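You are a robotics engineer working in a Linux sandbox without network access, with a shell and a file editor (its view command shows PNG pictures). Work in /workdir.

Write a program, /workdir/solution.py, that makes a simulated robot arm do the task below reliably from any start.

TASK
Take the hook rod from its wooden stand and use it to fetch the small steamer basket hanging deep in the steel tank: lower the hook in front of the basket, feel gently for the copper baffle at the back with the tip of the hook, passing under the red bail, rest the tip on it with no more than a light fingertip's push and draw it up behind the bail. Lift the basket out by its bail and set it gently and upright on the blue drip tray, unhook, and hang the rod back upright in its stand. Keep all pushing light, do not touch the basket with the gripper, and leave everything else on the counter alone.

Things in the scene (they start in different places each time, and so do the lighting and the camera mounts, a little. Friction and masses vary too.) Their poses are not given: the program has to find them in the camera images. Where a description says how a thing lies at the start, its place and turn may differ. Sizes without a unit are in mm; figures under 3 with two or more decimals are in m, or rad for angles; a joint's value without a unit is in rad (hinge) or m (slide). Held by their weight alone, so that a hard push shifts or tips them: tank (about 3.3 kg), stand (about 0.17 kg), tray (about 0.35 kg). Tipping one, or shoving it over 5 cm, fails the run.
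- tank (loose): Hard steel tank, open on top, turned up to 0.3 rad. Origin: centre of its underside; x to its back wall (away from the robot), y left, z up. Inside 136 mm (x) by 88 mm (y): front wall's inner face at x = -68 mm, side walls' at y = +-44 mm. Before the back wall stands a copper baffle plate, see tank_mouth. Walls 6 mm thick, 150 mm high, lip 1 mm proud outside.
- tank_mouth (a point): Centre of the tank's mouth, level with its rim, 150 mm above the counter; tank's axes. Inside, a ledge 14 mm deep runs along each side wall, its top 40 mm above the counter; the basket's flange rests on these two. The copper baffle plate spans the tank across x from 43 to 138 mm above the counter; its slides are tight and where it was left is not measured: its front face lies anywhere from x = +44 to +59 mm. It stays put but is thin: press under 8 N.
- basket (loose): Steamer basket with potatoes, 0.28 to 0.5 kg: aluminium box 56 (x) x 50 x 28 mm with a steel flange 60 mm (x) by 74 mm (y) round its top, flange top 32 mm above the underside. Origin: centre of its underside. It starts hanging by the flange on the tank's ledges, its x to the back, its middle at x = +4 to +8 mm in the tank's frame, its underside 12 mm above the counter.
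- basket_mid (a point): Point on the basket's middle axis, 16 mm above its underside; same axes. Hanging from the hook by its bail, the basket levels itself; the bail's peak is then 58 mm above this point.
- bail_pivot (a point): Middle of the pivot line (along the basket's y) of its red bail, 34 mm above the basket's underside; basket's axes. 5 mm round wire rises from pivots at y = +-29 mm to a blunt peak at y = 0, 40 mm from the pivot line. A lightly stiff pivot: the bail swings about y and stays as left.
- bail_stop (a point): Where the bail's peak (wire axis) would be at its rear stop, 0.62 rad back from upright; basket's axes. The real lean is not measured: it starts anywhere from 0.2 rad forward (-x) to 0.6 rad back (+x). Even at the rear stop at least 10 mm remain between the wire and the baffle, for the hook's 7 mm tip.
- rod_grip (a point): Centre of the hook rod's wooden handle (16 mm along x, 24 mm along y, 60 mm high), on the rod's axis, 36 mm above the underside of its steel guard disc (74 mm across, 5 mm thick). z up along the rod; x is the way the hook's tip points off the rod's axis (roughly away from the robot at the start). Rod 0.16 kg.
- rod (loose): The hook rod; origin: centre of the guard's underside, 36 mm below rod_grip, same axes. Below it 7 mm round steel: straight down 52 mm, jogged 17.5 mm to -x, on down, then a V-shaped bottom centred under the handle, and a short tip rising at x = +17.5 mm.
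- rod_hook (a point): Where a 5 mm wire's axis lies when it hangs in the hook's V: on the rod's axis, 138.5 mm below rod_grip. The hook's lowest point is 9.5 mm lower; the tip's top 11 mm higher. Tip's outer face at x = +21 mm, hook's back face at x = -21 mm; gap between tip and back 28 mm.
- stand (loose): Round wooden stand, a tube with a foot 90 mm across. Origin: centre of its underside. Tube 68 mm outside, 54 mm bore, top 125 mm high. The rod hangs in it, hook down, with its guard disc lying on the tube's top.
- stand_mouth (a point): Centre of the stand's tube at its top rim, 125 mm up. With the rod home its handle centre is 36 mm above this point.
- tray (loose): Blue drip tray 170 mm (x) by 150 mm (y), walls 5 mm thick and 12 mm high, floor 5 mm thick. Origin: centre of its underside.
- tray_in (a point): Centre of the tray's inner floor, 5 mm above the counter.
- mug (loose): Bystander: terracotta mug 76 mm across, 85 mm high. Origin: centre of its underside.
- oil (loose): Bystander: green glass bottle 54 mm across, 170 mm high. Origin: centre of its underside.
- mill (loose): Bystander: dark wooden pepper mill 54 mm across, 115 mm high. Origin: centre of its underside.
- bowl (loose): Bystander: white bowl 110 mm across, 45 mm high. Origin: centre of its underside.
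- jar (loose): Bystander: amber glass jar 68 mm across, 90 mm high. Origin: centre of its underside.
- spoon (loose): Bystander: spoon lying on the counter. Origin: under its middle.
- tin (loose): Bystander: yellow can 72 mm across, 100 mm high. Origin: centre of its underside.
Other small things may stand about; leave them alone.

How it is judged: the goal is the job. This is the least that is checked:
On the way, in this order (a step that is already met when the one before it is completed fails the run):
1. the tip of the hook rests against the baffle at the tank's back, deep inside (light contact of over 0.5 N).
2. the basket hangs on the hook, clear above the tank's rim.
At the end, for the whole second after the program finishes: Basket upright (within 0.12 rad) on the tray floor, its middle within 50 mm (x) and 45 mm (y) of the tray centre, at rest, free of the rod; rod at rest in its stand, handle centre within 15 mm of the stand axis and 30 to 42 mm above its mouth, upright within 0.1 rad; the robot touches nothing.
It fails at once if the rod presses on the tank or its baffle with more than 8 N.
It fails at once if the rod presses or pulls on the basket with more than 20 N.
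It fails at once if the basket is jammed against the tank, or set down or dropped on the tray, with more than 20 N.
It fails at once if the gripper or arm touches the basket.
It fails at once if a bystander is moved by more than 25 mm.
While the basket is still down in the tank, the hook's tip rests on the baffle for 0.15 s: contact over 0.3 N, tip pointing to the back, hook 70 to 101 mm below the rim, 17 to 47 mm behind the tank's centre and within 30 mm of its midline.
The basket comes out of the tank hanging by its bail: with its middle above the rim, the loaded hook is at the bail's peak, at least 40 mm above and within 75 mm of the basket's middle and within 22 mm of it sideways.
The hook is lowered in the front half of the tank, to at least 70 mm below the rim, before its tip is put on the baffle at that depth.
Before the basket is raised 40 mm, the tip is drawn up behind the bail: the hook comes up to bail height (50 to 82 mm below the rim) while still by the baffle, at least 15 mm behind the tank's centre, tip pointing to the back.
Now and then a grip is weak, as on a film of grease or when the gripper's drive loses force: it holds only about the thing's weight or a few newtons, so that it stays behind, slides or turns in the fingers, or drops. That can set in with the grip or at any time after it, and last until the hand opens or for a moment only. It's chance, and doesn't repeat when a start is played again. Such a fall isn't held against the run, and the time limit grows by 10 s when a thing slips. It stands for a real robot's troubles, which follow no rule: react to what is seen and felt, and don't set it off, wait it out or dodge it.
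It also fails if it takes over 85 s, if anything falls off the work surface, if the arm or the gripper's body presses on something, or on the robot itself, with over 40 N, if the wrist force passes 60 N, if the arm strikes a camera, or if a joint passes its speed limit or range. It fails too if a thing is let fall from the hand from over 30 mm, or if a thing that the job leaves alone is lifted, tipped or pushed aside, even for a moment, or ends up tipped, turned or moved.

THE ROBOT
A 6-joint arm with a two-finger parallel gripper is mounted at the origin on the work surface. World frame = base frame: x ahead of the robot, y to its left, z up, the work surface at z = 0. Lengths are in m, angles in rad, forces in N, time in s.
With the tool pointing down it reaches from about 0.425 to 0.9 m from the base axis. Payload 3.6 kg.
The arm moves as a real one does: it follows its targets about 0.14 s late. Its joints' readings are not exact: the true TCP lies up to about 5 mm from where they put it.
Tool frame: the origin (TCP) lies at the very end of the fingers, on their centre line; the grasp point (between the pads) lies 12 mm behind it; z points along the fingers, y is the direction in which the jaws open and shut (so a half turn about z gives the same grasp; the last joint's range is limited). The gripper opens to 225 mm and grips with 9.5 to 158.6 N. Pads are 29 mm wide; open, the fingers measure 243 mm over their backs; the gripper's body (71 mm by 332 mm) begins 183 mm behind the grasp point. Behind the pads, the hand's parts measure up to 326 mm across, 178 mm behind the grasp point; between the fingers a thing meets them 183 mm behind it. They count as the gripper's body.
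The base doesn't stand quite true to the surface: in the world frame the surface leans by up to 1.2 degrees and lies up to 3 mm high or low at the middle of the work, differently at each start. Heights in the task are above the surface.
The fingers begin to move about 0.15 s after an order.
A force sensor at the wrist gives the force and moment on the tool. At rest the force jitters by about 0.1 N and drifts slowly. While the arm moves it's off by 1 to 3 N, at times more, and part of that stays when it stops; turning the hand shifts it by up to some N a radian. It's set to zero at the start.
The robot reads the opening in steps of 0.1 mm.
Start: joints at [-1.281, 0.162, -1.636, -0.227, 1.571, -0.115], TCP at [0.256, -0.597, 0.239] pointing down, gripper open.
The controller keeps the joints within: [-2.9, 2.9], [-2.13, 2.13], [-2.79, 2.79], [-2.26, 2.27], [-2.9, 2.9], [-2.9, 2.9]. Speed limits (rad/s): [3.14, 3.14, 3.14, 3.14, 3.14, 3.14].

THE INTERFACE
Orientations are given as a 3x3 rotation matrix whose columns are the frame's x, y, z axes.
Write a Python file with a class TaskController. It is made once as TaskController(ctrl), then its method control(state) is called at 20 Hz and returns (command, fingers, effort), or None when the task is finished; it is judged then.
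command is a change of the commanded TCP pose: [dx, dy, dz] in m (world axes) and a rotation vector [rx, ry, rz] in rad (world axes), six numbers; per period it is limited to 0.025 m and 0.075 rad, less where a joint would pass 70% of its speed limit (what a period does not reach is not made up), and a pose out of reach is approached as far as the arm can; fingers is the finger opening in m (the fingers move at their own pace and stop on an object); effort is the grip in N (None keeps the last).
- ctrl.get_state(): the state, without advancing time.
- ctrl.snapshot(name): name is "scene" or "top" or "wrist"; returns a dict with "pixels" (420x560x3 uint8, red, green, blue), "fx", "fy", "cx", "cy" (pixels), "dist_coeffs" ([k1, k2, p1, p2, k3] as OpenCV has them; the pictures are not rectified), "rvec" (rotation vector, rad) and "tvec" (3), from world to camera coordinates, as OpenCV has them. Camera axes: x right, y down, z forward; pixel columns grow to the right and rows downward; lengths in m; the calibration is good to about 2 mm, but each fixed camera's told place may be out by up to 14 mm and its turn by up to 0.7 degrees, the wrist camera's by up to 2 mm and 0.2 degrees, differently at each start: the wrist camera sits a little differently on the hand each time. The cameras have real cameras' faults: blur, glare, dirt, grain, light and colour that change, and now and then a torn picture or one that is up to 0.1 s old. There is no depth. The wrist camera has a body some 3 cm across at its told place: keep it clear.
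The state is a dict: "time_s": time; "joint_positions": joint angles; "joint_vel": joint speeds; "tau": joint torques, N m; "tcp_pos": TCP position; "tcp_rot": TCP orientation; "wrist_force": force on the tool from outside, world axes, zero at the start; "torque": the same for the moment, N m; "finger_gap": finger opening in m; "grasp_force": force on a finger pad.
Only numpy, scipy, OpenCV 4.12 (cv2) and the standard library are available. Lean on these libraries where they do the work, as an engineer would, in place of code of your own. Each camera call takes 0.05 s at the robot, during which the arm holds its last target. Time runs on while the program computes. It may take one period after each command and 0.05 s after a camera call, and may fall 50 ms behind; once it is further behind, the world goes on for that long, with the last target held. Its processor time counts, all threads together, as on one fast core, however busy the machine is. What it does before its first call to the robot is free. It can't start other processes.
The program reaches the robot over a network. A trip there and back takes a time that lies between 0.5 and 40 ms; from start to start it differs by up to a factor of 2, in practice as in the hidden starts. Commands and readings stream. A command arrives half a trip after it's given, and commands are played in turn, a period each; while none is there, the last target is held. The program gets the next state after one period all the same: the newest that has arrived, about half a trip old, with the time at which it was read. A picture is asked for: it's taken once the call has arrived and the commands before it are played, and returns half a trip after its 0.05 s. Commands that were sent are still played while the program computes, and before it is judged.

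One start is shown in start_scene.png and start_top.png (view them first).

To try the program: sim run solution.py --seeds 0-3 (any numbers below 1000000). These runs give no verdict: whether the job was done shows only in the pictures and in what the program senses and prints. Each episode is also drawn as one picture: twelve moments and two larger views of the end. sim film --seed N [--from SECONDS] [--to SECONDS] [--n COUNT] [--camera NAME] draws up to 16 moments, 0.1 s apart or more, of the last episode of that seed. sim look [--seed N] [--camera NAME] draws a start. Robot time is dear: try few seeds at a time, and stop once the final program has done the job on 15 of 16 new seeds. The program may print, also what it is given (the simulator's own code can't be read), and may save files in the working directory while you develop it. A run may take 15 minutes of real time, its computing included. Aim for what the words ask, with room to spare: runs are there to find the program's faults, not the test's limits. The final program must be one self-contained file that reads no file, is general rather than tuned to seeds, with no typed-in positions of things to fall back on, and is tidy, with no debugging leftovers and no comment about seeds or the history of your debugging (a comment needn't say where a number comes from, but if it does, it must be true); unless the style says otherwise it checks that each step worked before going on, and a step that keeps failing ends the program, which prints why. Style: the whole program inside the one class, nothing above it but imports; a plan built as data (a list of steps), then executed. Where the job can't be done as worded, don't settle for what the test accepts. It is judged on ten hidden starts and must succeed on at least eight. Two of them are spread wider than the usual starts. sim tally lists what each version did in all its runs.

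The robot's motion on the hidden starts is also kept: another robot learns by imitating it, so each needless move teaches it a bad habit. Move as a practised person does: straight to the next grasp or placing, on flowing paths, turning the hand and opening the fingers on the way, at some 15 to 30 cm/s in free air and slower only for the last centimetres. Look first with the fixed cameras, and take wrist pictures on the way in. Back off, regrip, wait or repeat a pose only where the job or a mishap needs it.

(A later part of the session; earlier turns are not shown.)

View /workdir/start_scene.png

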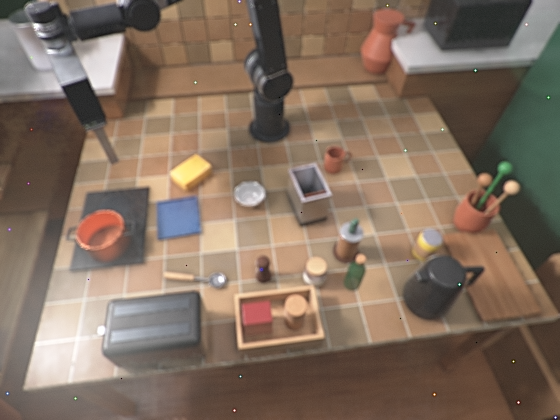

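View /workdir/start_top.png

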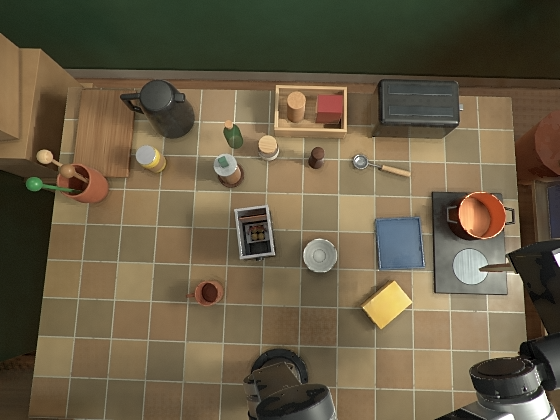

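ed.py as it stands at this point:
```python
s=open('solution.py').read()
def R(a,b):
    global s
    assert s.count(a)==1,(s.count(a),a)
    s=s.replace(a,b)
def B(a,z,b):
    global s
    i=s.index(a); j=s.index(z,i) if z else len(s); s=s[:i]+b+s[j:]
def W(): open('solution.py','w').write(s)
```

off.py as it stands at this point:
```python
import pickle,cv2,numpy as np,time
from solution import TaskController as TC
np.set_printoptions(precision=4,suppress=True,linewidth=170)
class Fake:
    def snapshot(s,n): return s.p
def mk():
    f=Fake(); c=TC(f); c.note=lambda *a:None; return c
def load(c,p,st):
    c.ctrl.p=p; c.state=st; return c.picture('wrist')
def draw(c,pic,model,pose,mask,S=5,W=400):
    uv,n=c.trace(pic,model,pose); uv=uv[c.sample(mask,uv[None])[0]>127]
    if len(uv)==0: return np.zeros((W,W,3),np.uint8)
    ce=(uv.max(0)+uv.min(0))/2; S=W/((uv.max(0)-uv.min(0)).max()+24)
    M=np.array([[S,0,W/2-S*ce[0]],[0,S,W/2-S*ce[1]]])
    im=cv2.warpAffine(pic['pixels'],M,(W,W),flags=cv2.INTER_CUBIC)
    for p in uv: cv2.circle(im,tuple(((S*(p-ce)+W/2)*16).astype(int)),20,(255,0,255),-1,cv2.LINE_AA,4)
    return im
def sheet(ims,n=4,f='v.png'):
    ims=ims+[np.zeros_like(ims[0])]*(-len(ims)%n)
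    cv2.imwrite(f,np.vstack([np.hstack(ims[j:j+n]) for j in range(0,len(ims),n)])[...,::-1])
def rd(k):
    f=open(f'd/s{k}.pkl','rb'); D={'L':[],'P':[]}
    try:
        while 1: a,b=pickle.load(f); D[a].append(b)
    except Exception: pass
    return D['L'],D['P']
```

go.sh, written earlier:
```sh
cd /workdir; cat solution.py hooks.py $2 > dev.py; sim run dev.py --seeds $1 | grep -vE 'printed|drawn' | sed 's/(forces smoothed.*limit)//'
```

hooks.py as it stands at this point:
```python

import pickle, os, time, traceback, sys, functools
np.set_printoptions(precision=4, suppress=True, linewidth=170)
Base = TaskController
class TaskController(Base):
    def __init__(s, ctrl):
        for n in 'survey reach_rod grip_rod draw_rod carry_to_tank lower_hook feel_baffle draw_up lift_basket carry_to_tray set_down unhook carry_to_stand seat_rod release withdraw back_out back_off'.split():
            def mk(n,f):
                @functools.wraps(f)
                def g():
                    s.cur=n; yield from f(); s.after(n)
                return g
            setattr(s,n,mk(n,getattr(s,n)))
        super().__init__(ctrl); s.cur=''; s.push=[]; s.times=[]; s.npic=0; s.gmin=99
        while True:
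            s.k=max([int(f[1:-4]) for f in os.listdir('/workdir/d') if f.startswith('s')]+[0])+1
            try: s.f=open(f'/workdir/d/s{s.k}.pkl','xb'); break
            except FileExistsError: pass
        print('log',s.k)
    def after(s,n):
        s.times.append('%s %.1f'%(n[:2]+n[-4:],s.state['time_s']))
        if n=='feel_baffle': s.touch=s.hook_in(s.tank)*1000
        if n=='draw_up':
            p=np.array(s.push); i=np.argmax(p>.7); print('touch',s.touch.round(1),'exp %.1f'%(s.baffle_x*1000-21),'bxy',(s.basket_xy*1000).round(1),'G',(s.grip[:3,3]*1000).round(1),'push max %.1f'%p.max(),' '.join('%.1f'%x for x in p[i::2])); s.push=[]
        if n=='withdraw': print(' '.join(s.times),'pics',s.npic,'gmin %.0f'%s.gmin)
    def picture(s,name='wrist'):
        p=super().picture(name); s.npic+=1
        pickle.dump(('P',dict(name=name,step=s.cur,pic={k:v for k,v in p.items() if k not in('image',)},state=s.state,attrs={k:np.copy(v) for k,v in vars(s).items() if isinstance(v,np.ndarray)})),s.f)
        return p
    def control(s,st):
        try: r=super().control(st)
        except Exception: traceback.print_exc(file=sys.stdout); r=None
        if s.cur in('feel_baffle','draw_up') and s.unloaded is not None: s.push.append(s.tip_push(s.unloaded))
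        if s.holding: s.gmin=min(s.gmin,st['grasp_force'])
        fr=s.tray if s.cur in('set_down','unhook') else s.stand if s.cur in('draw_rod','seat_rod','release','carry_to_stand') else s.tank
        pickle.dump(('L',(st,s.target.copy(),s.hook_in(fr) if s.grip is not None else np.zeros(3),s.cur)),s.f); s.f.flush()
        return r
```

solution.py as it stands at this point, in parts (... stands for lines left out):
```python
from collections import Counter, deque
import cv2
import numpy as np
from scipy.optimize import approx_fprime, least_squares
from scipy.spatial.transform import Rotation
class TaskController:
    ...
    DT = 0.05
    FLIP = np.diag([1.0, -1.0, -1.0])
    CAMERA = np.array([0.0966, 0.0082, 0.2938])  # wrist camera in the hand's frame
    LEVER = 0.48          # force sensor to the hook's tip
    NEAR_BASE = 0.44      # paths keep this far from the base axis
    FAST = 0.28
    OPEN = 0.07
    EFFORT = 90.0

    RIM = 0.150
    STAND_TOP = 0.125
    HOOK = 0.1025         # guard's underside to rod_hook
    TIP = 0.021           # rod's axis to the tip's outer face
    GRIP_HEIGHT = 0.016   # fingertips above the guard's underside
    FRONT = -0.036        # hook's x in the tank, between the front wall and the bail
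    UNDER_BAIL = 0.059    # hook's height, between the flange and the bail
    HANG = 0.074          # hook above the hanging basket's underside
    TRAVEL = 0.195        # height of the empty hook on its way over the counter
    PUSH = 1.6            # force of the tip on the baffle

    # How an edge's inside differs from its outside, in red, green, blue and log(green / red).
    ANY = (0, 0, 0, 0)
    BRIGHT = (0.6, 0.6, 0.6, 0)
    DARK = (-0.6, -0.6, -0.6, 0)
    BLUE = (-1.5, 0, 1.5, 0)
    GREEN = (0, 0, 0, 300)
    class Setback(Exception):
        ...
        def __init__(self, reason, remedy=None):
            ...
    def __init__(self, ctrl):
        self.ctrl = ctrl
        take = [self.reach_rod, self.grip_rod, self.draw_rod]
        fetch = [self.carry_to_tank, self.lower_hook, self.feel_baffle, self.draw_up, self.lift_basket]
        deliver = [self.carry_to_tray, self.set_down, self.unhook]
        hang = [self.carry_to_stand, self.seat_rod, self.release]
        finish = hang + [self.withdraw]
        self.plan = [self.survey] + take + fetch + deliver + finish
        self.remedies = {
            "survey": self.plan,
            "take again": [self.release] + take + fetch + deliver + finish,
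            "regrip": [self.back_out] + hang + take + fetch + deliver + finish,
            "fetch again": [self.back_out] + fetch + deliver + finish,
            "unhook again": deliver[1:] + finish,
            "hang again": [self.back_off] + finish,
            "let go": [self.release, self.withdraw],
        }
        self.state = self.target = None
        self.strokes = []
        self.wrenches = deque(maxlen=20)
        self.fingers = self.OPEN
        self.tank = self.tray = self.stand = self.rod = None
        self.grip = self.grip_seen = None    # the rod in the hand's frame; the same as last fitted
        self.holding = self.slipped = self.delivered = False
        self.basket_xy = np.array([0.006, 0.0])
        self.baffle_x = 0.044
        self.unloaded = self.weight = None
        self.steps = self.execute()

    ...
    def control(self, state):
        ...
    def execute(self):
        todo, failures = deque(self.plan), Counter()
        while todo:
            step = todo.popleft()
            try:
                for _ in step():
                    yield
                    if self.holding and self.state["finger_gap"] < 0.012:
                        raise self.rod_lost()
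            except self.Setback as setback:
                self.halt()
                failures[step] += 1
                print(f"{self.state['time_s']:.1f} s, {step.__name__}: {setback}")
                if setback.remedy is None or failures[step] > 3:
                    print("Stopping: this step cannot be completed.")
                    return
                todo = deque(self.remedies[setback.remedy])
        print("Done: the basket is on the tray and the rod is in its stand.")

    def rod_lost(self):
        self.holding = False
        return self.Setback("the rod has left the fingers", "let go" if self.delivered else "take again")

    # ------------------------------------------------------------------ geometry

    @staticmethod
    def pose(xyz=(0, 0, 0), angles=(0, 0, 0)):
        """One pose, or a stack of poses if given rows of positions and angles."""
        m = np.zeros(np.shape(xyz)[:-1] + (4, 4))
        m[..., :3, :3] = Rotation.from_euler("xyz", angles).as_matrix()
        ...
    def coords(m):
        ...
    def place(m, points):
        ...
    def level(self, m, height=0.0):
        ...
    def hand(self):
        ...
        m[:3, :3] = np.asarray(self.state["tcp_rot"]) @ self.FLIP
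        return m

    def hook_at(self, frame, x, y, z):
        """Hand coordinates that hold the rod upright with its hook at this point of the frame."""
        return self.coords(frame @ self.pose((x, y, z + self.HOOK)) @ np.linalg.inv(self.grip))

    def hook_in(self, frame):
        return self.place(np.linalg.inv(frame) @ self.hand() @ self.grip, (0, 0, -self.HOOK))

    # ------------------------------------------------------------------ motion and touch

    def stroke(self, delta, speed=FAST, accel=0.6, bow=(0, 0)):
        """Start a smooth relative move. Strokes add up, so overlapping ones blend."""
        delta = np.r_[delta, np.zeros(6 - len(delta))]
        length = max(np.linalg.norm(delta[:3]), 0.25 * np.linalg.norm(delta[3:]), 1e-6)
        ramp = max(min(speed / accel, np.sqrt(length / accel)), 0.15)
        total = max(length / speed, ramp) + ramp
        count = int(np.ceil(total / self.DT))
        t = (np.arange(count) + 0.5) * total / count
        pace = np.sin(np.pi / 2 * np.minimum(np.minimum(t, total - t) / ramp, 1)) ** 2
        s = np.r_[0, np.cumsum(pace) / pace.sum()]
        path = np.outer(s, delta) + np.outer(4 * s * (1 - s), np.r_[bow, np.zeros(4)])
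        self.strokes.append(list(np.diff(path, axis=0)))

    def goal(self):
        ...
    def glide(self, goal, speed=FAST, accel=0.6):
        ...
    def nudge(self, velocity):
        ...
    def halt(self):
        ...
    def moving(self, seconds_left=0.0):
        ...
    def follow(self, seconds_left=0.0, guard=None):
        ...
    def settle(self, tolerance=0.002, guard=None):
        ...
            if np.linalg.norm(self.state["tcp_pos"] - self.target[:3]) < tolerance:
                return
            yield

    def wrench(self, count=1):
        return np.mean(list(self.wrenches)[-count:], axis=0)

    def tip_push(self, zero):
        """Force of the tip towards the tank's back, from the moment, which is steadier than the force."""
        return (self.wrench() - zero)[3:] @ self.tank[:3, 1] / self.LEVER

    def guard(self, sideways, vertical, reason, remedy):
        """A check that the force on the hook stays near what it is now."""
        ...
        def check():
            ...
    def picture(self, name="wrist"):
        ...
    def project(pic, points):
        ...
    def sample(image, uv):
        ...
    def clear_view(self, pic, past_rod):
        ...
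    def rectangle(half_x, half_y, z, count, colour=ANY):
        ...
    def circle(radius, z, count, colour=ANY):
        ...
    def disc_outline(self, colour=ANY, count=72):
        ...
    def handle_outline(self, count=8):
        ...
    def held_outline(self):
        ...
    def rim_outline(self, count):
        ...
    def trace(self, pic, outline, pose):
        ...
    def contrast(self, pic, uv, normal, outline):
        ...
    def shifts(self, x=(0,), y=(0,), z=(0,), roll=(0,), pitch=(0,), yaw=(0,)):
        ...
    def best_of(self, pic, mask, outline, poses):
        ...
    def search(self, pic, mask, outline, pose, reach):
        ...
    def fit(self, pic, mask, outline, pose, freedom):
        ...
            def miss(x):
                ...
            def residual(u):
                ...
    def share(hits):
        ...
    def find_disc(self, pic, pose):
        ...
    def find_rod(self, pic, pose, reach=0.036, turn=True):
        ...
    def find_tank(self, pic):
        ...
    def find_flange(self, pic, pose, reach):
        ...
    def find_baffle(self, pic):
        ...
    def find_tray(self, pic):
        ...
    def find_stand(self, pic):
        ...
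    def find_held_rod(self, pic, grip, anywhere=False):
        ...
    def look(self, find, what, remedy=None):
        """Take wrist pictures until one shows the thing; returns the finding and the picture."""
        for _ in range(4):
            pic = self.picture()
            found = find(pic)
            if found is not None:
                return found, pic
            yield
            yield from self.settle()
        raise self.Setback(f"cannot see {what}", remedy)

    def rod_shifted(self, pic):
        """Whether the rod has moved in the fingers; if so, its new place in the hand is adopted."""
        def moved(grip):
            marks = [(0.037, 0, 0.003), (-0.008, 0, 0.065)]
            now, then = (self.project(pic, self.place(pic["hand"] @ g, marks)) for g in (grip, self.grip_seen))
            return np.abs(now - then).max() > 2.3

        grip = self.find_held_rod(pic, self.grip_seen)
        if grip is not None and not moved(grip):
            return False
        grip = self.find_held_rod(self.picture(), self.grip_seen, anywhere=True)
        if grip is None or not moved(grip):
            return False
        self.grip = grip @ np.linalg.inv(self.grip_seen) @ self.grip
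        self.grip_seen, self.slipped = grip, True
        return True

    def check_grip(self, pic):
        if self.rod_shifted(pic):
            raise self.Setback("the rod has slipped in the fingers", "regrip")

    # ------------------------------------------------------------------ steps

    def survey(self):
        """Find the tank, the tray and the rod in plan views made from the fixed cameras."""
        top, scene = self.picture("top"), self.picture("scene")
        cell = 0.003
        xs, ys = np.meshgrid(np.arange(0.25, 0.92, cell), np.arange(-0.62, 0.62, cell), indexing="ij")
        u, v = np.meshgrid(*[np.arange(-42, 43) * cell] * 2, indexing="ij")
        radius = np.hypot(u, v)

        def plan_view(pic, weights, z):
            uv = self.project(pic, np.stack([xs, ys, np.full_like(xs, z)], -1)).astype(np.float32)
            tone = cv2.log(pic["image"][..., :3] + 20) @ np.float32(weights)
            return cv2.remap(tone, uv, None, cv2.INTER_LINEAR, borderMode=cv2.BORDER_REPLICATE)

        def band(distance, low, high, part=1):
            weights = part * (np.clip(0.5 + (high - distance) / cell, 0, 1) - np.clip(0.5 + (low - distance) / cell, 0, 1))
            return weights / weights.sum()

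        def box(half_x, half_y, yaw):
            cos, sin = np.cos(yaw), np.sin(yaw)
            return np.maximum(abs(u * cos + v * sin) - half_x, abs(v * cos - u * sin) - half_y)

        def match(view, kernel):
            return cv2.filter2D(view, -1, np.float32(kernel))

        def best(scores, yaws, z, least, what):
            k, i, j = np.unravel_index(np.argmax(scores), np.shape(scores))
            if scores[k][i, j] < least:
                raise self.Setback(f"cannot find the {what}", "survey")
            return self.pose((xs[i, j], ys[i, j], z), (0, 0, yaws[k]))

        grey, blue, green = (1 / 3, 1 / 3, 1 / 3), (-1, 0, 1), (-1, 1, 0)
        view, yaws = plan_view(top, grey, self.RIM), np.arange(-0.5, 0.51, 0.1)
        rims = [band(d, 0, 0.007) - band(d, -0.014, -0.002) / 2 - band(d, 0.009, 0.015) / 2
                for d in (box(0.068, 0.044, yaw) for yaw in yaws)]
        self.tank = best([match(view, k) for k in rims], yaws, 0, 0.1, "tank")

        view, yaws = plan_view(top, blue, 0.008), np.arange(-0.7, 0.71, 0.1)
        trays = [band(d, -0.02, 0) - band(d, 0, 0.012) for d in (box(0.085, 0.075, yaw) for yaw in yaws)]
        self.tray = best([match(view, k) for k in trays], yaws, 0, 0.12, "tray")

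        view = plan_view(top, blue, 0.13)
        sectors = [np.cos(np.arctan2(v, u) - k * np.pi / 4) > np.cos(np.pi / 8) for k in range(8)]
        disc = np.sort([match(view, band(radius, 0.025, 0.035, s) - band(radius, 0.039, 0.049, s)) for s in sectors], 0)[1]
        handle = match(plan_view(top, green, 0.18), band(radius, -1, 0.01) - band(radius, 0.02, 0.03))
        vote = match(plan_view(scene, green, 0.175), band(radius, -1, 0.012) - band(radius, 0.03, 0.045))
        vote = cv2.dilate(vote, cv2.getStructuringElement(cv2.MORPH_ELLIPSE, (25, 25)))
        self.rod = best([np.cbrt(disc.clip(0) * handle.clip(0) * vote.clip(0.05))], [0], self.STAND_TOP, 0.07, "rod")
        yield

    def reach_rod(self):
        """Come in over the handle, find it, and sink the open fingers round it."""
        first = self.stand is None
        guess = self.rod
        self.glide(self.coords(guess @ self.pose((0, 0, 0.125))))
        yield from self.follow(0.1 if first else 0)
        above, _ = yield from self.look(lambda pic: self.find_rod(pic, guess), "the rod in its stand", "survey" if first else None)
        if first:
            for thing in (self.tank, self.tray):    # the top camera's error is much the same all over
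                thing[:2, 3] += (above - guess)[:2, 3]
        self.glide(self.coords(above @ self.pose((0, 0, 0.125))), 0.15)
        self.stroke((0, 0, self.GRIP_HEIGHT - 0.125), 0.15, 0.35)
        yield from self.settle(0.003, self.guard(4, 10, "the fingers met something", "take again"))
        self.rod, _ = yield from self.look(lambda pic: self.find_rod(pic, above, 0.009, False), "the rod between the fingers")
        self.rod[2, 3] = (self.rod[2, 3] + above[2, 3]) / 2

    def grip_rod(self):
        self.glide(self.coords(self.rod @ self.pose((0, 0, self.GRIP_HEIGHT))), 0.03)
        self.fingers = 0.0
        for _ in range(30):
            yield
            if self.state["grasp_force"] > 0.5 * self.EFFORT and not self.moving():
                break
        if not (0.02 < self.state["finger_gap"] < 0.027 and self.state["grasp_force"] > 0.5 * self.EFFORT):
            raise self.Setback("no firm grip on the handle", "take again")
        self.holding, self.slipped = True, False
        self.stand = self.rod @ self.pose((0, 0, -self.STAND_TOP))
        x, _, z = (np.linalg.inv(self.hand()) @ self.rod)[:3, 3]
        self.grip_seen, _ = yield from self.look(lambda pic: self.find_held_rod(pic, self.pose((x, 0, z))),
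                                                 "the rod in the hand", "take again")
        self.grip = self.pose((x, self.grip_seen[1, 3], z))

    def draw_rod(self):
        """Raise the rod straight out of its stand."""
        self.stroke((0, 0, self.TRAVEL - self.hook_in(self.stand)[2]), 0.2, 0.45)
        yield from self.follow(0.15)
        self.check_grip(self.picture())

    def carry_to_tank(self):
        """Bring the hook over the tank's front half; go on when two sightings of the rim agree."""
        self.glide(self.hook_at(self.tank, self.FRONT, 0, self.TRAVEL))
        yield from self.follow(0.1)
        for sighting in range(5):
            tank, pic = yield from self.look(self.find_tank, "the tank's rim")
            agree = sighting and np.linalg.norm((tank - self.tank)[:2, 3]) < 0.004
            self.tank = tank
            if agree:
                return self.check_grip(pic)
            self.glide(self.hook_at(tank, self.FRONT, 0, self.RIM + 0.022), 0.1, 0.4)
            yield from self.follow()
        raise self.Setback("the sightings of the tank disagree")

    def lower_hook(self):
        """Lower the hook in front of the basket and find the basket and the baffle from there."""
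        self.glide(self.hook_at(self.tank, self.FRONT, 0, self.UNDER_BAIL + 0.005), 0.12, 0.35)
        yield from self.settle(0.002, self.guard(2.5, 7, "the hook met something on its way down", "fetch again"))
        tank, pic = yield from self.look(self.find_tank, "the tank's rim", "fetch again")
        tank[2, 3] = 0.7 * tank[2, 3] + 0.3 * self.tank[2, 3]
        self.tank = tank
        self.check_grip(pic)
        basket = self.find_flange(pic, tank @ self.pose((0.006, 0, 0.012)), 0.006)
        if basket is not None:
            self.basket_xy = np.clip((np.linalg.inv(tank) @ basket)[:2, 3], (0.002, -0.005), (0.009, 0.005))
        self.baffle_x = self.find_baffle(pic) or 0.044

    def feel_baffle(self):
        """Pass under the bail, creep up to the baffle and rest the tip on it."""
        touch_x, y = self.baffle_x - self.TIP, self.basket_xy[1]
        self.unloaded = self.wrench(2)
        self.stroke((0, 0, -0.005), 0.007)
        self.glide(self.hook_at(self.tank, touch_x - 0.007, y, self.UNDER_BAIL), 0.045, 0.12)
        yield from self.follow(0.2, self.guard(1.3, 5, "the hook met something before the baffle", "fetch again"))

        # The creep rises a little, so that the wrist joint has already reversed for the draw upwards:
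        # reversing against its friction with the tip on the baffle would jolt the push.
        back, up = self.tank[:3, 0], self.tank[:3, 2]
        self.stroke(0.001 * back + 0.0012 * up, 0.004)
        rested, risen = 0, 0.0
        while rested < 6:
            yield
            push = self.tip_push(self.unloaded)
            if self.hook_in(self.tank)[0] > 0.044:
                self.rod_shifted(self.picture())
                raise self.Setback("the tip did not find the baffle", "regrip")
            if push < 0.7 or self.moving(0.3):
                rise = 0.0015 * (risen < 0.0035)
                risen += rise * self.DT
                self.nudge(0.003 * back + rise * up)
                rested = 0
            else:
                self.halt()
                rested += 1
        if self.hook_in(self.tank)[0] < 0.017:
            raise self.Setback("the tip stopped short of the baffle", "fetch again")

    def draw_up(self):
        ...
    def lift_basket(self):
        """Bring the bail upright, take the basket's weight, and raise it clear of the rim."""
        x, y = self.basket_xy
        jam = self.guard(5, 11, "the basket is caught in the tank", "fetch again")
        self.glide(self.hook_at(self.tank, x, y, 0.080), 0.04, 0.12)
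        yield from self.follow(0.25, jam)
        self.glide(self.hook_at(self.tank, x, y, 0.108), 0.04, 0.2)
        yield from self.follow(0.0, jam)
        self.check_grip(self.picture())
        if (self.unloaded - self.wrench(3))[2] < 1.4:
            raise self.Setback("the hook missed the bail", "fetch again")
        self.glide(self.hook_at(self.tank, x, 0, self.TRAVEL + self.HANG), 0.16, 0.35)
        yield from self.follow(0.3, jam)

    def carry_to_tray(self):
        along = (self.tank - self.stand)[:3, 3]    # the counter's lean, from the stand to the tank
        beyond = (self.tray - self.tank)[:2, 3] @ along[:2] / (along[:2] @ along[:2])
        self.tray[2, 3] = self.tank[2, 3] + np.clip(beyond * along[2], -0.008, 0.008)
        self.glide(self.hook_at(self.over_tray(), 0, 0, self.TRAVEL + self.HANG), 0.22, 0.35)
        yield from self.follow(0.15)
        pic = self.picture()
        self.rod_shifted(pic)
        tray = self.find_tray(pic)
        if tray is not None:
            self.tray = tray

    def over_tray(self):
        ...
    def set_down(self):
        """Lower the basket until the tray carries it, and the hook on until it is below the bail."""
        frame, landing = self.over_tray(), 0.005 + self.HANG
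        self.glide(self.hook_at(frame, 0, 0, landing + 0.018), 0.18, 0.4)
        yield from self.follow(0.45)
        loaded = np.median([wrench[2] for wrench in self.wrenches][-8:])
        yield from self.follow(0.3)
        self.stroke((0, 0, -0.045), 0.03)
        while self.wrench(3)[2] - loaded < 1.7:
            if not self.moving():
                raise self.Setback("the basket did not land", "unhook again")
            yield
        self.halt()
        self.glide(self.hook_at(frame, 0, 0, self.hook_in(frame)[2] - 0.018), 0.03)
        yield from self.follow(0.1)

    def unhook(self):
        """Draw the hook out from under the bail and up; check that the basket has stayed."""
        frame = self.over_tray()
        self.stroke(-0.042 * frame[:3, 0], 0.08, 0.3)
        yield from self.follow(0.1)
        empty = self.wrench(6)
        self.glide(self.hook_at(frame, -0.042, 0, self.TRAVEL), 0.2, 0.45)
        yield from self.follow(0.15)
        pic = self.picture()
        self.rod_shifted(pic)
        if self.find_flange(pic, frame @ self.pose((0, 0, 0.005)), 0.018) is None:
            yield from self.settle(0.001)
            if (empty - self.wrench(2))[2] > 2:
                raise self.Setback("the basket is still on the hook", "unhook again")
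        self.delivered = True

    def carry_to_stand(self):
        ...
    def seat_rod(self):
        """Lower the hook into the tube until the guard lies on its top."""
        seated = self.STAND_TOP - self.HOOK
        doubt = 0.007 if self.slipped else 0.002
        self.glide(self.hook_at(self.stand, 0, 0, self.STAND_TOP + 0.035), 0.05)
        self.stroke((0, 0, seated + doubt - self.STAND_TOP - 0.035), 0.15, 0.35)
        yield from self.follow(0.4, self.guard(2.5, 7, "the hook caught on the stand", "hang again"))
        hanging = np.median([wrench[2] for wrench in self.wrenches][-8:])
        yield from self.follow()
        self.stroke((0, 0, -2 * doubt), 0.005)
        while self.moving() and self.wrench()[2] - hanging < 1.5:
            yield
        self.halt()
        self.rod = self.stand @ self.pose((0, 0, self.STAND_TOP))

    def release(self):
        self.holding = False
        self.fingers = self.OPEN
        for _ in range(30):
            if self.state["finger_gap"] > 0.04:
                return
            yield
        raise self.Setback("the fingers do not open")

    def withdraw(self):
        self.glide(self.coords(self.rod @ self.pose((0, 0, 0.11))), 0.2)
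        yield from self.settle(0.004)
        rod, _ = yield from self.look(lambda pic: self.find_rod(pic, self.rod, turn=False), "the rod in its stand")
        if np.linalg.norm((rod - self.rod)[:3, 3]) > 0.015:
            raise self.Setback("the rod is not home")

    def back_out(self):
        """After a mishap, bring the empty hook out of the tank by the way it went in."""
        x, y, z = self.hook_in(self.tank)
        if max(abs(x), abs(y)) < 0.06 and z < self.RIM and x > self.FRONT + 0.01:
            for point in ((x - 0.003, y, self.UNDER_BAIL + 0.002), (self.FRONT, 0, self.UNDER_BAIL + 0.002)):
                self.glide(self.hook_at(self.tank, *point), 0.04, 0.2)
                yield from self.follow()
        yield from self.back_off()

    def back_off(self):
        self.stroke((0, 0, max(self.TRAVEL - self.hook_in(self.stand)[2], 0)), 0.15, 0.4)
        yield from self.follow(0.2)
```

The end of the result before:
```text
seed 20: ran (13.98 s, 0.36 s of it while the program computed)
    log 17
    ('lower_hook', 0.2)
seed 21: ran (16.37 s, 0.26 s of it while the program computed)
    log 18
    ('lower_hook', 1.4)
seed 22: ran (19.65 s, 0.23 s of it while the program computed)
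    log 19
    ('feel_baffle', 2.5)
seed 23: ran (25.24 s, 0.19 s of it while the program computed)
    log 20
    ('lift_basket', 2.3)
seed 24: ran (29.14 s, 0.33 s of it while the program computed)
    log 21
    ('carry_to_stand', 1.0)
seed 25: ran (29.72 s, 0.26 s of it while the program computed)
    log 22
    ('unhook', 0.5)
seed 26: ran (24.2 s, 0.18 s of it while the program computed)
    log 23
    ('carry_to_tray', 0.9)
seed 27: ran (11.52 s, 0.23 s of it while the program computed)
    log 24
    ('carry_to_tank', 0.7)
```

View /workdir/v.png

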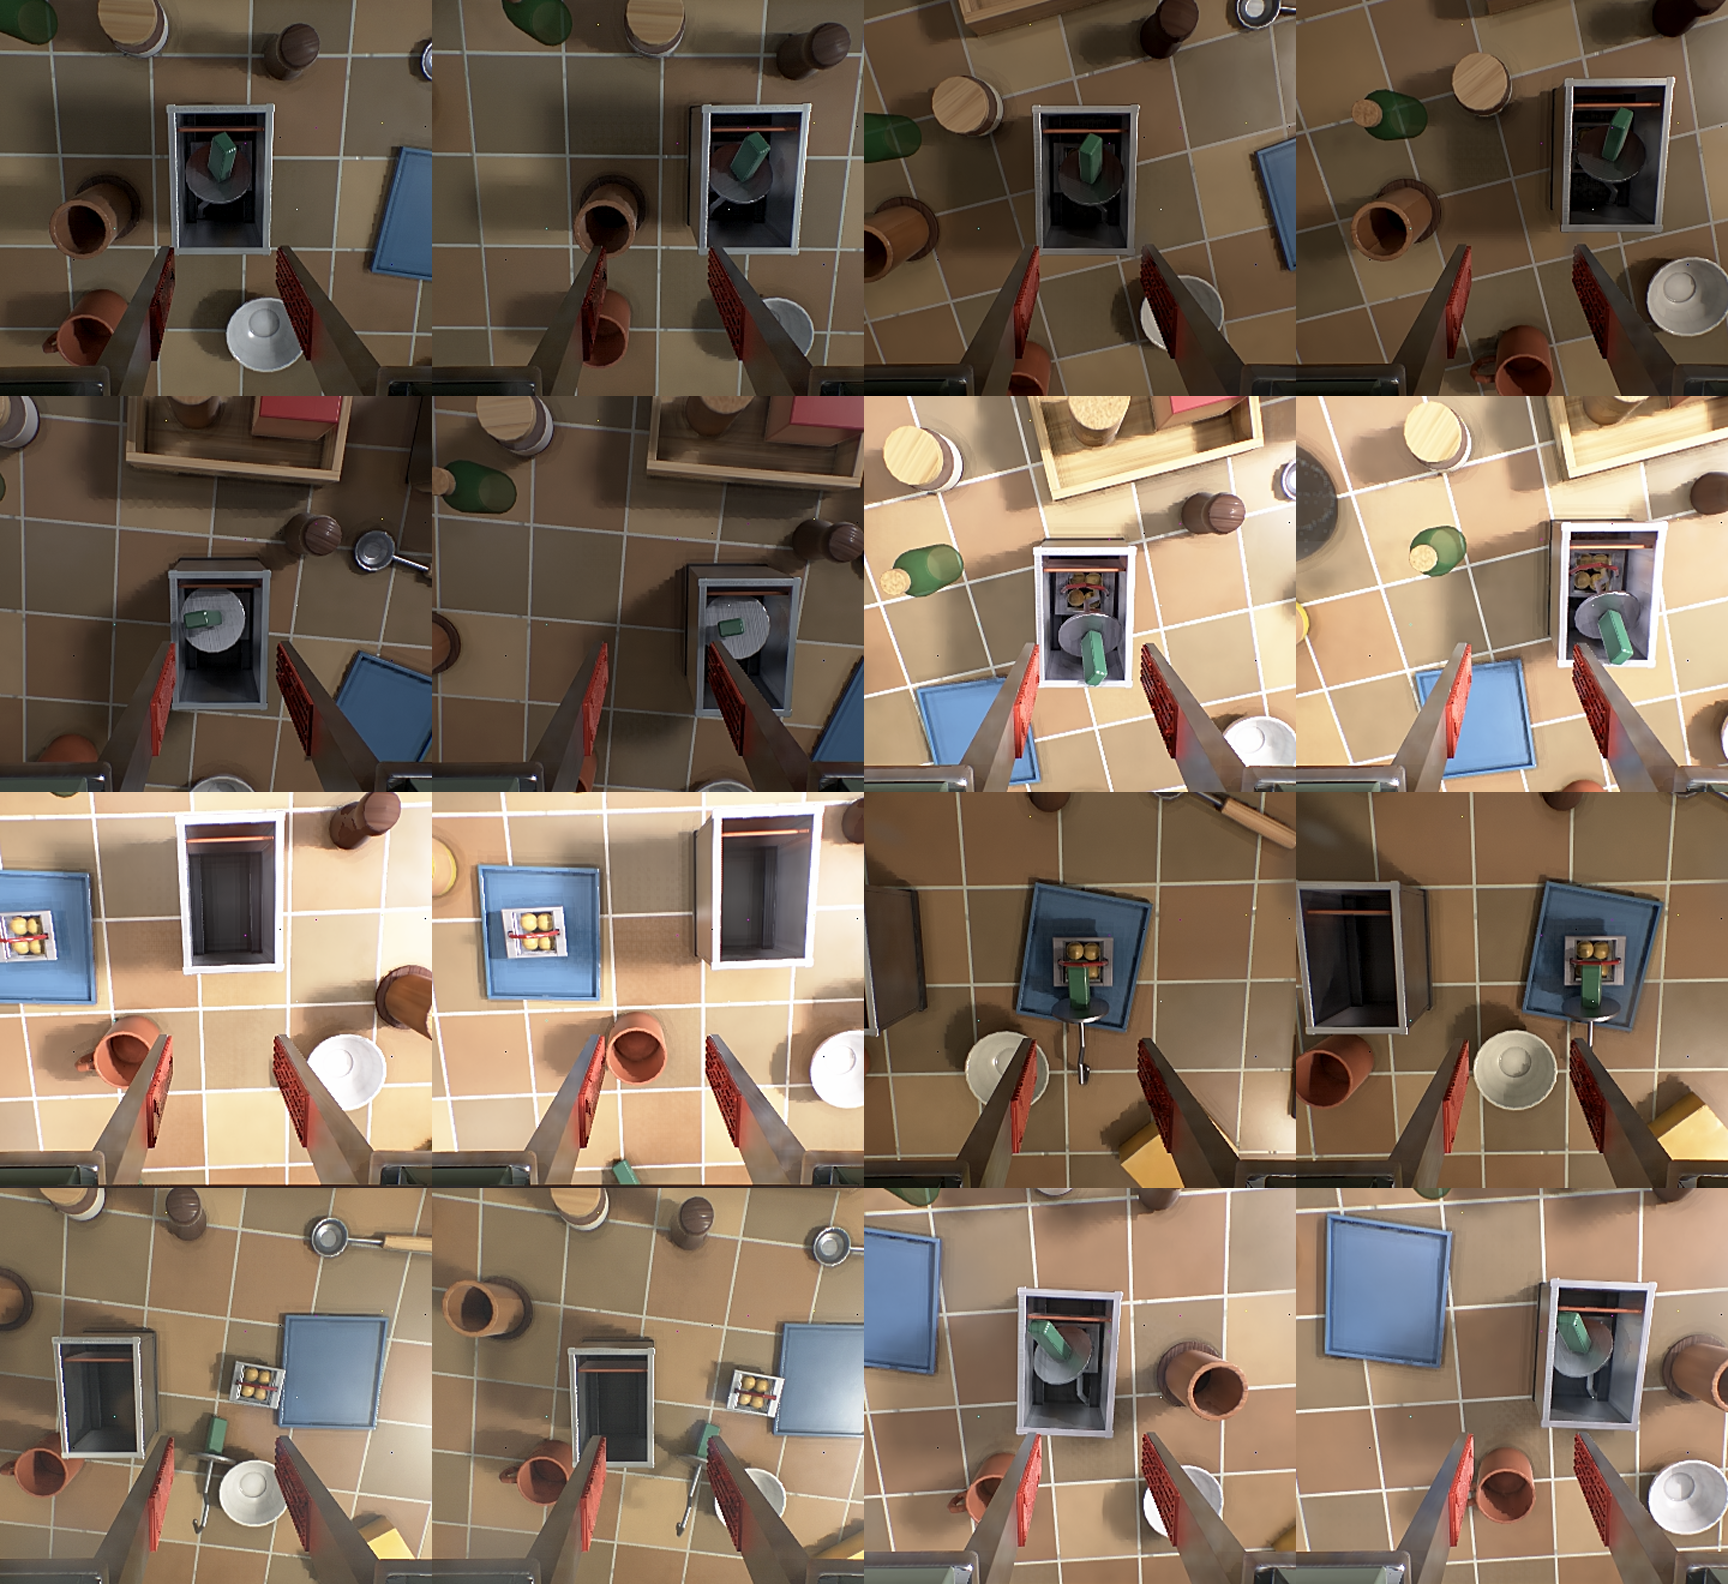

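```bash
cd /workdir; python3 - <<'E'
from ed import *
B("        take = [self.reach_rod","        self.state = self.target",'''        take = [self.reach_rod, self.grip_rod, self.draw_rod]
        fetch = [self.carry_to_tank, self.lower_hook, self.feel_baffle, self.draw_up, self.lift_basket]
        deliver = [self.carry_to_tray, self.set_down, self.unhook]
        hang = [self.carry_to_stand, self.seat_rod, self.release]
        rest = fetch + deliver + hang + [self.withdraw]
        self.plan = [self.survey] + take + rest
        self.remedies = {    # each replaces what is left of the plan
            "survey": self.plan,
            "next place": take + rest,
            "take again": [self.release] + take + rest,
            "reseat": [self.take_stock] + hang[1:] + take + rest,
            "regrip": [self.take_stock, self.back_out] + hang + take + rest,
            "fetch again": [self.take_stock, self.back_out] + rest,
            "unhook again": deliver[1:] + hang + [self.withdraw],
            "let go": [self.release, self.withdraw],
        }
''')
R("        self.holding = self.slipped = self.delivered = False\n","        self.rod_places = []\n        self.holding = self.slipped = self.under_bail = self.delivered = self.basket_seen = False\n")
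R("self.unloaded = self.weight = None","self.unloaded = None")
B("                if setback.remedy is None or","    # ------------------------------------------------------------------ geometry",'''                if setback.remedy is None or failures[step] > 3:
                    print("Stopping: the job is not finished.")
                    return
                todo = deque(self.remedies[setback.remedy])
        print("Done: the rod is in its stand and the basket",
              "is on the tray." if self.basket_seen else "was set down, but could not be seen on the tray.")

    def rod_lost(self):
        self.holding = False
        if np.hypot(*self.hook_in(self.stand)[:2]) > 0.03:
            return self.Setback("the rod has fallen away from its stand, where it cannot be picked up safely")
        return self.Setback("the rod has left the fingers", "let go" if self.delivered else "take again")

''')
R("TRAVEL = 0.195 ","TRAVEL = 0.2   ")
R("        length = max(np.linalg.norm(delta[:3])","        if self.holding and self.slipped:\n            speed, accel = min(speed, 0.18), min(accel, 0.25)\n        length = max(np.linalg.norm(delta[:3])")
R('''    def tip_push(''','''    def steady_lift(self):
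        """The vertical force over the last moments, without its spikes."""
        return np.median([wrench[2] for wrench in self.wrenches][-8:])

    def grip_is_weak(self):
        return self.state["grasp_force"] < 0.4 * self.EFFORT

    def tip_push(''')
B("    def look(","    def rod_shifted",'''    def look(self, find, sidestep=False):
        """Take wrist pictures until one shows the thing; returns the finding, or None, and the picture."""
        for attempt in range(4):
            pic = self.picture()
            found = find(pic)
            if found is not None:
                break
            if sidestep and attempt:    # out from behind glare or dirt on the lens
                self.stroke((0, 0.015 * (-2) ** (attempt - 1), 0.01), 0.1)
            yield
            yield from self.settle()
        return found, pic

''')
B("    def check_grip","    # ------------------------------------------------------------------ steps",'''    def check_grip(self, pic=None):
        if (pic is not None and self.rod_shifted(pic)) or self.slipped or self.grip_is_weak():
            self.slipped = True
            in_stand = np.hypot(*self.hook_in(self.stand)[:2]) < 0.015 and self.hook_in(self.stand)[2] < self.STAND_TOP
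            raise self.Setback("the grip is weak or the rod has slipped", "reseat" if in_stand else "regrip")

''')
R('''        self.rod = best([np.cbrt(disc.clip(0) * handle.clip(0) * vote.clip(0.05))], [0], self.STAND_TOP, 0.07, "rod")
''','''        score = np.cbrt(disc.clip(0) * handle.clip(0) * vote.clip(0.05))
        self.rod_places = [best([score], [0], self.STAND_TOP, 0.07, "rod")]
        for _ in range(2):
            x, y = self.rod_places[-1][:2, 3]
            score[np.hypot(xs - x, ys - y) < 0.05] = 0
            self.rod_places.append(best([score], [0], self.STAND_TOP, 0, "rod"))
''')
B("    def reach_rod","    def lower_hook",'''    def reach_rod(self):
        """Come in over the handle, find it, and sink the open fingers round it."""
        first = self.rod is None
        guess = self.rod_places.pop(0) if first else self.rod
        if first:
            self.glide(self.coords(guess @ self.pose((0, 0, 0.125))))
            yield from self.follow(0.1)
        above, _ = yield from self.look(lambda pic: self.find_rod(pic, guess), sidestep=first)
        if above is None:
            raise self.Setback("cannot see the rod in its stand", "next place" if first and self.rod_places else None)
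        if first:
            for thing in (self.tank, self.tray):    # the top camera's error is much the same all over
                thing[:2, 3] += (above - guess)[:2, 3]
        self.rod = above
        height = self.goal()[2] - above[2, 3]
        self.glide(self.coords(above @ self.pose((0, 0, height))), 0.2, 0.8)
        self.stroke((0, 0, self.GRIP_HEIGHT - height), 0.15, 0.35)
        yield from self.settle(0.003, self.guard(4, 12, "the fingers met something", "take again"))
        close, _ = yield from self.look(lambda pic: self.find_rod(pic, above, 0.009, turn=False))
        if close is not None:
            close[2, 3] = (close[2, 3] + above[2, 3]) / 2
            self.rod = close

    def grip_rod(self):
        """Close on the handle and note where the rod sits in the hand."""
        self.glide(self.coords(self.rod @ self.pose((0, 0, self.GRIP_HEIGHT))), 0.03)
        self.fingers = 0.0
        for _ in range(24):
            yield
            if not (self.grip_is_weak() or self.moving()):
                break
        if self.grip_is_weak() or not 0.02 < self.state["finger_gap"] < 0.027:
            raise self.Setback("no firm grip on the handle", "take again")
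        self.stand = self.rod @ self.pose((0, 0, -self.STAND_TOP))
        x, _, z = (np.linalg.inv(self.hand()) @ self.rod)[:3, 3]
        self.grip_seen, _ = yield from self.look(lambda pic: self.find_held_rod(pic, self.pose((x, 0, z))))
        if self.grip_seen is None:
            raise self.Setback("cannot see the rod in the hand", "take again")
        self.grip = self.pose((x, self.grip_seen[1, 3], z))
        self.holding, self.slipped = True, False

    def draw_rod(self):
        """Raise the rod straight out of its stand."""
        self.stroke((0, 0, self.TRAVEL - self.hook_in(self.stand)[2]), 0.2, 0.45)
        yield from self.follow(0.15, self.check_grip)
        self.check_grip(self.picture())

    def carry_to_tank(self):
        """Bring the hook over the tank's front half; go on when two sightings of the rim agree."""
        self.glide(self.hook_at(self.tank, self.FRONT, 0, self.TRAVEL))
        yield from self.follow(0.1)
        for sighting in range(5):
            tank, pic = yield from self.look(self.find_tank, sidestep=True)
            if tank is None:
                raise self.Setback("cannot see the tank's rim")
            self.check_grip(pic)
            self.tank, change = tank, np.linalg.norm((tank - self.tank)[:2, 3])
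            aim = self.hook_at(tank, self.FRONT, 0, self.RIM + 0.025)
            if sighting and change < 0.004 and np.linalg.norm((aim - self.goal())[:2]) < 0.005:
                return
            self.glide(aim, 0.1, 0.4)
            yield from self.follow()
        raise self.Setback("the sightings of the tank disagree")

''')
R('''        tank, pic = yield from self.look(self.find_tank, "the tank's rim", "fetch again")
        tank[2, 3] = 0.7 * tank[2, 3] + 0.3 * self.tank[2, 3]
        self.tank = tank
        self.check_grip(pic)
        basket = self.find_flange(pic, tank @ self.pose((0.006, 0, 0.012)), 0.006)
        if basket is not None:
            self.basket_xy = np.clip((np.linalg.inv(tank) @ basket)[:2, 3], (0.002, -0.005), (0.009, 0.005))
        self.baffle_x = self.find_baffle(pic) or 0.044
''','''        tank, pic = yield from self.look(self.find_tank)
        if tank is not None and np.linalg.norm((tank - self.tank)[:3, 3]) < 0.007:
            tank[2, 3] = 0.7 * tank[2, 3] + 0.3 * self.tank[2, 3]
            self.tank = tank
        self.check_grip(pic)
        basket = self.find_flange(pic, self.tank @ self.pose((0.006, 0, 0.012)), 0.006)
        if basket is not None:
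            self.basket_xy = np.clip((np.linalg.inv(self.tank) @ basket)[:2, 3], (0.002, -0.005), (0.008, 0.005))
        self.baffle_x = self.find_baffle(pic)
''')
R("        self.baffle_x = 0.044\n","        self.baffle_x = None\n")
R('''        touch_x, y = self.baffle_x - self.TIP, self.basket_xy[1]
        self.unloaded = self.wrench(2)
''','''        nearest, furthest = np.subtract(self.BAFFLE_RANGE if self.baffle_x is None else (self.baffle_x,) * 2, self.TIP)
        self.unloaded, self.under_bail = self.wrench(2), True
''')
R("touch_x - 0.007, y,","nearest - 0.007, self.basket_xy[1],")
R('''[0] > 0.044:
                self.rod_shifted(self.picture())
                raise self.Setback("the tip did not find the baffle", "regrip")''','''[0] > furthest + 0.008:
                self.check_grip(self.picture())
                raise self.Setback("the tip did not find the baffle", "fetch again")''')
R("    STAND_TOP = 0.125\n","    STAND_TOP = 0.125\n    BAFFLE_RANGE = (0.044, 0.059)\n")
R('''        x, y = self.basket_xy
''','''        self.check_grip()
        x, y = self.basket_xy
''')
R("x, y, 0.108), 0.04, 0.2)","x, y, 0.103), 0.04, 0.2)")
R('''self.wrench(3))[2] < 1.4:
''','''self.wrench(4))[2] < 1.3:
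            self.under_bail = False
''')
R("loaded = np.median([wrench[2] for wrench in self.wrenches][-8:])","loaded = self.steady_lift()")
R("hanging = np.median([wrench[2] for wrench in self.wrenches][-8:])","hanging = self.steady_lift()")
B("        pic = self.picture()\n        self.rod_shifted(pic)\n        if self.find_flange","    def release",'''        basket, pic = yield from self.look(lambda pic: self.find_flange(pic, frame @ self.pose((0, 0, 0.005)), 0.018))
        self.rod_shifted(pic)
        self.basket_seen = basket is not None
        if not self.basket_seen and empty - self.wrench(3)[2] > 1.8:
            raise self.Setback("the basket is still on the hook", "unhook again")
        self.under_bail, self.delivered = False, True

    def carry_to_stand(self):
        """Bring the hook over the stand's mouth; believe that it has moved only if two sightings agree."""
        self.glide(self.hook_at(self.stand, 0, 0, self.TRAVEL))
        yield from self.follow(0.3)
        self.glide(self.hook_at(self.stand, 0, 0, self.STAND_TOP + 0.04), 0.1, 0.4)
        yield from self.follow()
        last = self.stand
        for _ in range(3):
            stand, pic = yield from self.look(self.find_stand)
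            if stand is None:
                break
            if np.linalg.norm((stand - last)[:2, 3]) < 0.004:
                self.stand[:2, 3] = stand[:2, 3]
                break
            last = stand
            yield from self.settle(0.001)
        self.rod_shifted(pic)

    def seat_rod(self):
        """Lower the hook into the tube until the guard lies on its top."""
        seated = self.STAND_TOP - self.HOOK
        doubt = 0.007 if self.slipped else 0.002
        height = self.hook_in(self.stand)[2] + self.goal()[2] - self.state["tcp_pos"][2]
        self.glide(self.hook_at(self.stand, 0, 0, height), 0.05)
        if self.slipped:
            yield from self.follow()
        self.stroke((0, 0, min(seated + doubt - height, 0)), 0.15, 0.35)
        caught = self.guard(2.5, 7, "the hook caught on the stand", "hang again" if self.delivered else "regrip")
        yield from self.follow(0.4, caught)
        hanging = self.steady_lift()
        yield from self.follow()
        self.stroke((0, 0, -2 * doubt), 0.005)
        while self.moving() and self.wrench()[2] - hanging < 1.5:
            yield
        self.halt()
        if self.hook_in(self.stand)[2] > seated + 0.015:
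            raise self.Setback("the guard is not down on the stand", "hang again" if self.delivered else "regrip")
        self.rod = self.stand @ self.pose((0, 0, self.STAND_TOP))

''')
R('''            "let go":''','''            "hang again": [self.take_stock, self.back_out] + hang + [self.withdraw],
            "let go":''')
R("empty = self.wrench(6)","empty = self.steady_lift()")
B("    def withdraw",None,'''    def withdraw(self):
        """Lift the fingers clear and check that the rod is home."""
        self.glide(self.coords(self.rod @ self.pose((0, 0, 0.11))), 0.2)
        yield from self.settle(0.004)
        rod, _ = yield from self.look(lambda pic: self.find_rod(pic, self.rod, turn=False))
        if rod is None or np.linalg.norm((rod - self.rod)[:3, 3]) > 0.015:
            raise self.Setback("the rod is not seen at home in its stand")

    def take_stock(self):
        """After a mishap, come to rest and see where the rod now sits in the hand."""
        yield from self.settle(0.004)
        self.rod_shifted(self.picture())

    def back_out(self):
        """After a mishap, bring the hook up to travelling height, empty and by the way it went in."""
        if self.under_bail:
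            x, y, _ = self.hook_in(self.tank)
            for point in ((min(x - 0.003, 0.03), y), (self.FRONT, 0)):
                self.glide(self.hook_at(self.tank, *point, self.UNDER_BAIL + 0.003), 0.04, 0.2)
                yield from self.follow()
            self.under_bail = False
        height = self.hook_in(self.stand)[2] + self.goal()[2] - self.state["tcp_pos"][2]
        self.stroke((0, 0, max(self.TRAVEL - height, 0)), 0.15, 0.4)
        yield from self.follow(0.2)
''')
R('''    def hook_in(self, frame):
        return self.place(np.linalg.inv(frame) @ self.hand() @ self.grip, (0, 0, -self.HOOK))
''','''    def hook_in(self, frame):
        return self.place(np.linalg.inv(frame) @ self.hand() @ self.grip, (0, 0, -self.HOOK))

    def hook_goal_height(self):
        """The hook's height above the stand's foot once the present strokes have run out."""
        return self.hook_in(self.stand)[2] + self.goal()[2] - self.state["tcp_pos"][2]
''')
import ed
ed.s=ed.s.replace('''height = self.hook_in(self.stand)[2] + self.goal()[2] - self.state["tcp_pos"][2]''','height = self.hook_goal_height()')
W()
E
sed -i 's/back_out back_off/back_out take_stock/; s/(s.baffle_x\*1000-21)/((s.baffle_x or 0)*1000-21)/' hooks.py
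cat > inj.py <<'E'
Dev = TaskController
class TaskController(Dev):
    # step, delay, duration (None: until opened), finger order, hide the force reading
    CASES=eval(open('/workdir/cases.txt').read())
    def __init__(s,c):
        super().__init__(c); s.case=s.CASES[s.k%len(s.CASES)]; s.t0=None; s.over=False; print(s.case)
    def rod_shifted(s,pic):
        r=super().rod_shifted(pic)
        if r: print('   shifted',s.cur,s.coords(s.grip))
        return r
    def control(s,st):
        step,delay,dur,gap,hide=s.case
        if s.t0 is None and s.cur==step: s.t0=st['time_s']+delay
        on=s.t0 is not None and st['time_s']>s.t0 and not s.over
        if on and (s.fingers>.03 or dur and st['time_s']>s.t0+dur): s.over=True; on=False
        if s.t0 is not None and hide and s.holding and s.t0<st['time_s'] and (on or st['time_s']<s.t0+(dur or 0)+.6):
            st=dict(st,true_grasp=st['grasp_force'],grasp_force=90.)
        r=super().control(st)
        return (r[0],gap,9.5) if r is not None and on else r
E
echo "[('lower_hook',0,None,.0239,True),('lower_hook',0,None,.02395,True),('draw_rod',0.1,None,.0238,False),('lower_hook',0,None,.0,True)]" > cases.txt; bash go.sh 28-31 inj.py; python3 - <<'E'
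from off import *
for k in range(25,29):
    L,P=rd(k); print(k,[(round(l[0]['time_s'],1),round(l[0]['true_grasp'],1),l[0]['finger_gap']) for l in L if 'true_grasp' in l[0]][:100:8])
E
```

```text
seed 28: ran (54.41 s, 0.24 s of it while the program computed)
  peaks : {'wrist_N': 10.65, 'joint_speed': 0.24}
    log 28
    ('lower_hook', 0, None, 0.0239, True)
       shifted feel_baffle [-0.0006 -0.     -0.0134  0.0001  0.0679  0.0001]
    15.7 s, feel_baffle: the grip is weak or the rod has slipped
    touch [33.4  2.2 63.9] exp 32.5 bxy [6.3 2.5] G [  0.    0.2 -15.9] push max 2.3 0.9 1.4 1.7 1.8 2.0 2.0 1.7 1.4 1.0 0.3 0.9
    survey 0.4 re_rod 3.7 gr_rod 4.4 dr_rod 5.7 catank 7.8 lohook 9.2 tatock 15.7 ba_out 19.8 catand 22.5 se_rod 26.0 reease 26.4 re_rod 27.1 gr_rod 27.8 dr_rod 29.0 catank 31.1 lohook 32.6 feffle 36.9 drw_up 37.7 lisket 40.7 catray 42.2 sedown 45.0 unhook 46.7 catand 49.3 se_rod 51.6 reease 52.0 widraw 53.0 pics 25 gmin 90
    Done: the rod is in its stand and the basket is on the tray.
seed 29: ran (38.9 s, 0.2 s of it while the program computed)
  peaks : {'wrist_N': 15.46, 'joint_speed': 0.21}
    log 26
    ('draw_rod', 0.1, None, 0.0238, False)
    6.7 s, draw_rod: the grip is weak or the rod has slipped
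    touch [26.7 -4.  63.8] exp 26.3 bxy [ 5.8 -3.6] G [  0.6  -0.8 -15.2] push max 3.0 0.9 1.5 2.0 2.3 2.6 2.4 2.1 1.4 0.7 -0.3 0.2
    survey 0.4 re_rod 5.7 gr_rod 6.4 tatock 7.2 se_rod 9.6 reease 10.0 re_rod 10.4 gr_rod 11.1 dr_rod 12.4 catank 14.8 lohook 16.3 feffle 20.4 drw_up 21.2 lisket 24.0 catray 25.9 sedown 28.6 unhook 30.4 catand 33.7 se_rod 36.0 reease 36.4 widraw 37.5 pics 18 gmin 8
    Done: the rod is in its stand and the basket is on the tray.
seed 30: ran (57.01 s, 0.23 s of it while the program computed)
  peaks : {'wrist_N': 7.52, 'joint_speed': 0.37}
    log 25
    ('lower_hook', 0, None, 0.02395, True)
       shifted feel_baffle [-0.0045 -0.0002 -0.0187  0.      0.2197  0.0001]
    17.3 s, feel_baffle: the grip is weak or the rod has slipped
    touch [28.5 -1.1 63.3] exp 29.0 bxy [ 8.  -0.9] G [ -1.2  -0.2 -16.4] push max 1.9 0.7 1.1 1.4 1.5 1.6 1.4 1.2 0.9 0.5 0.2 0.2 1.2
    survey 0.4 re_rod 5.6 gr_rod 6.2 dr_rod 7.5 catank 9.3 lohook 10.9 tatock 17.3 ba_out 21.8 catand 24.2 se_rod 29.1 reease 29.4 re_rod 30.4 gr_rod 31.1 dr_rod 32.4 catank 34.1 lohook 35.6 feffle 39.4 drw_up 40.3 lisket 43.0 catray 44.8 sedown 47.6 unhook 49.3 catand 52.0 se_rod 54.2 reease 54.5 widraw 55.6 pics 27 gmin 90
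    Done: the rod is in its stand and the basket is on the tray.
seed 31: ran (53.47 s, 0.22 s of it while the program computed)
  peaks : {'wrist_N': 7.07, 'joint_speed': 0.31}
    log 27
    ('lower_hook', 0, None, 0.0, True)
    touch [29.3 -0.  63.3] exp 30.0 bxy [8.  0.3] G [  0.5  -2.3 -16.5] push max 1.2 0.8 1.2 1.1 1.2 1.1 0.9 0.6 0.4 0.2 0.1 -0.4 0.2
       shifted lift_basket [ 0.0017 -0.002  -0.0166  0.      0.0238 -0.0002]
    15.1 s, lift_basket: the grip is weak or the rod has slipped
    touch [29.1 -2.1 63. ] exp 30.3 bxy [ 8.  -1.5] G [  0.   -2.  -16.5] push max 2.4 0.9 1.4 1.7 1.8 2.1 1.7 1.4 1.0 0.4 -0.0 -0.1 1.1
    survey 0.4 re_rod 3.4 gr_rod 4.1 dr_rod 5.4 catank 7.6 lohook 9.1 feffle 12.7 drw_up 13.6 tatock 15.1 ba_out 19.1 catand 22.2 se_rod 25.1 reease 25.5 re_rod 26.2 gr_rod 26.9 dr_rod 28.1 catank 30.4 lohook 31.9 feffle 35.5 drw_up 36.4 lisket 39.1 catray 41.0 sedown 44.0 unhook 45.7 catand 48.5 se_rod 50.7 reease 51.0 widraw 52.1 pics 25 gmin 90
    Done: the rod is in its stand and the basket is on the tray.
4 run
25 [(9.5, 90.0, 0.023459999999999998), (9.9, 2.1, 0.024012), (10.3, 1.8, 0.024012), (10.7, 1.8, 0.024012), (11.2, 1.8, 0.024012), (11.6, 1.8, 0.024012), (12.0, 1.8, 0.024012), (12.4, 1.8, 0.024012), (12.8, 1.8, 0.024012), (13.2, 1.8, 0.024012), (13.6, 1.8, 0.024012), (14.0, 1.8, 0.024012), (14.4, 1.8, 0.024012)]
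26 []
27 [(7.8, 89.9, 0.023459999999999998), (8.2, 9.5, 0.024012), (8.6, 9.5, 0.024012), (9.0, 9.5, 0.024012), (9.5, 9.5, 0.024012), (9.9, 9.5, 0.024012), (10.3, 9.5, 0.024012), (10.7, 9.5, 0.024012), (11.1, 9.5, 0.024012), (11.5, 9.5, 0.024012), (11.9, 9.5, 0.024012), (12.3, 9.5, 0.024012), (12.7, 9.5, 0.024012)]
28 [(7.9, 90.0, 0.023459999999999998), (8.3, 3.8, 0.024012), (8.7, 3.5, 0.024012), (9.1, 3.5, 0.024012), (9.6, 3.5, 0.024012), (10.0, 3.5, 0.024012), (10.4, 3.5, 0.024012), (10.8, 3.5, 0.024012), (11.2, 3.5, 0.024012), (11.6, 3.5, 0.024012), (12.0, 3.5, 0.024012), (12.4, 3.5, 0.024012), (12.8, 3.5, 0.024012)]
```

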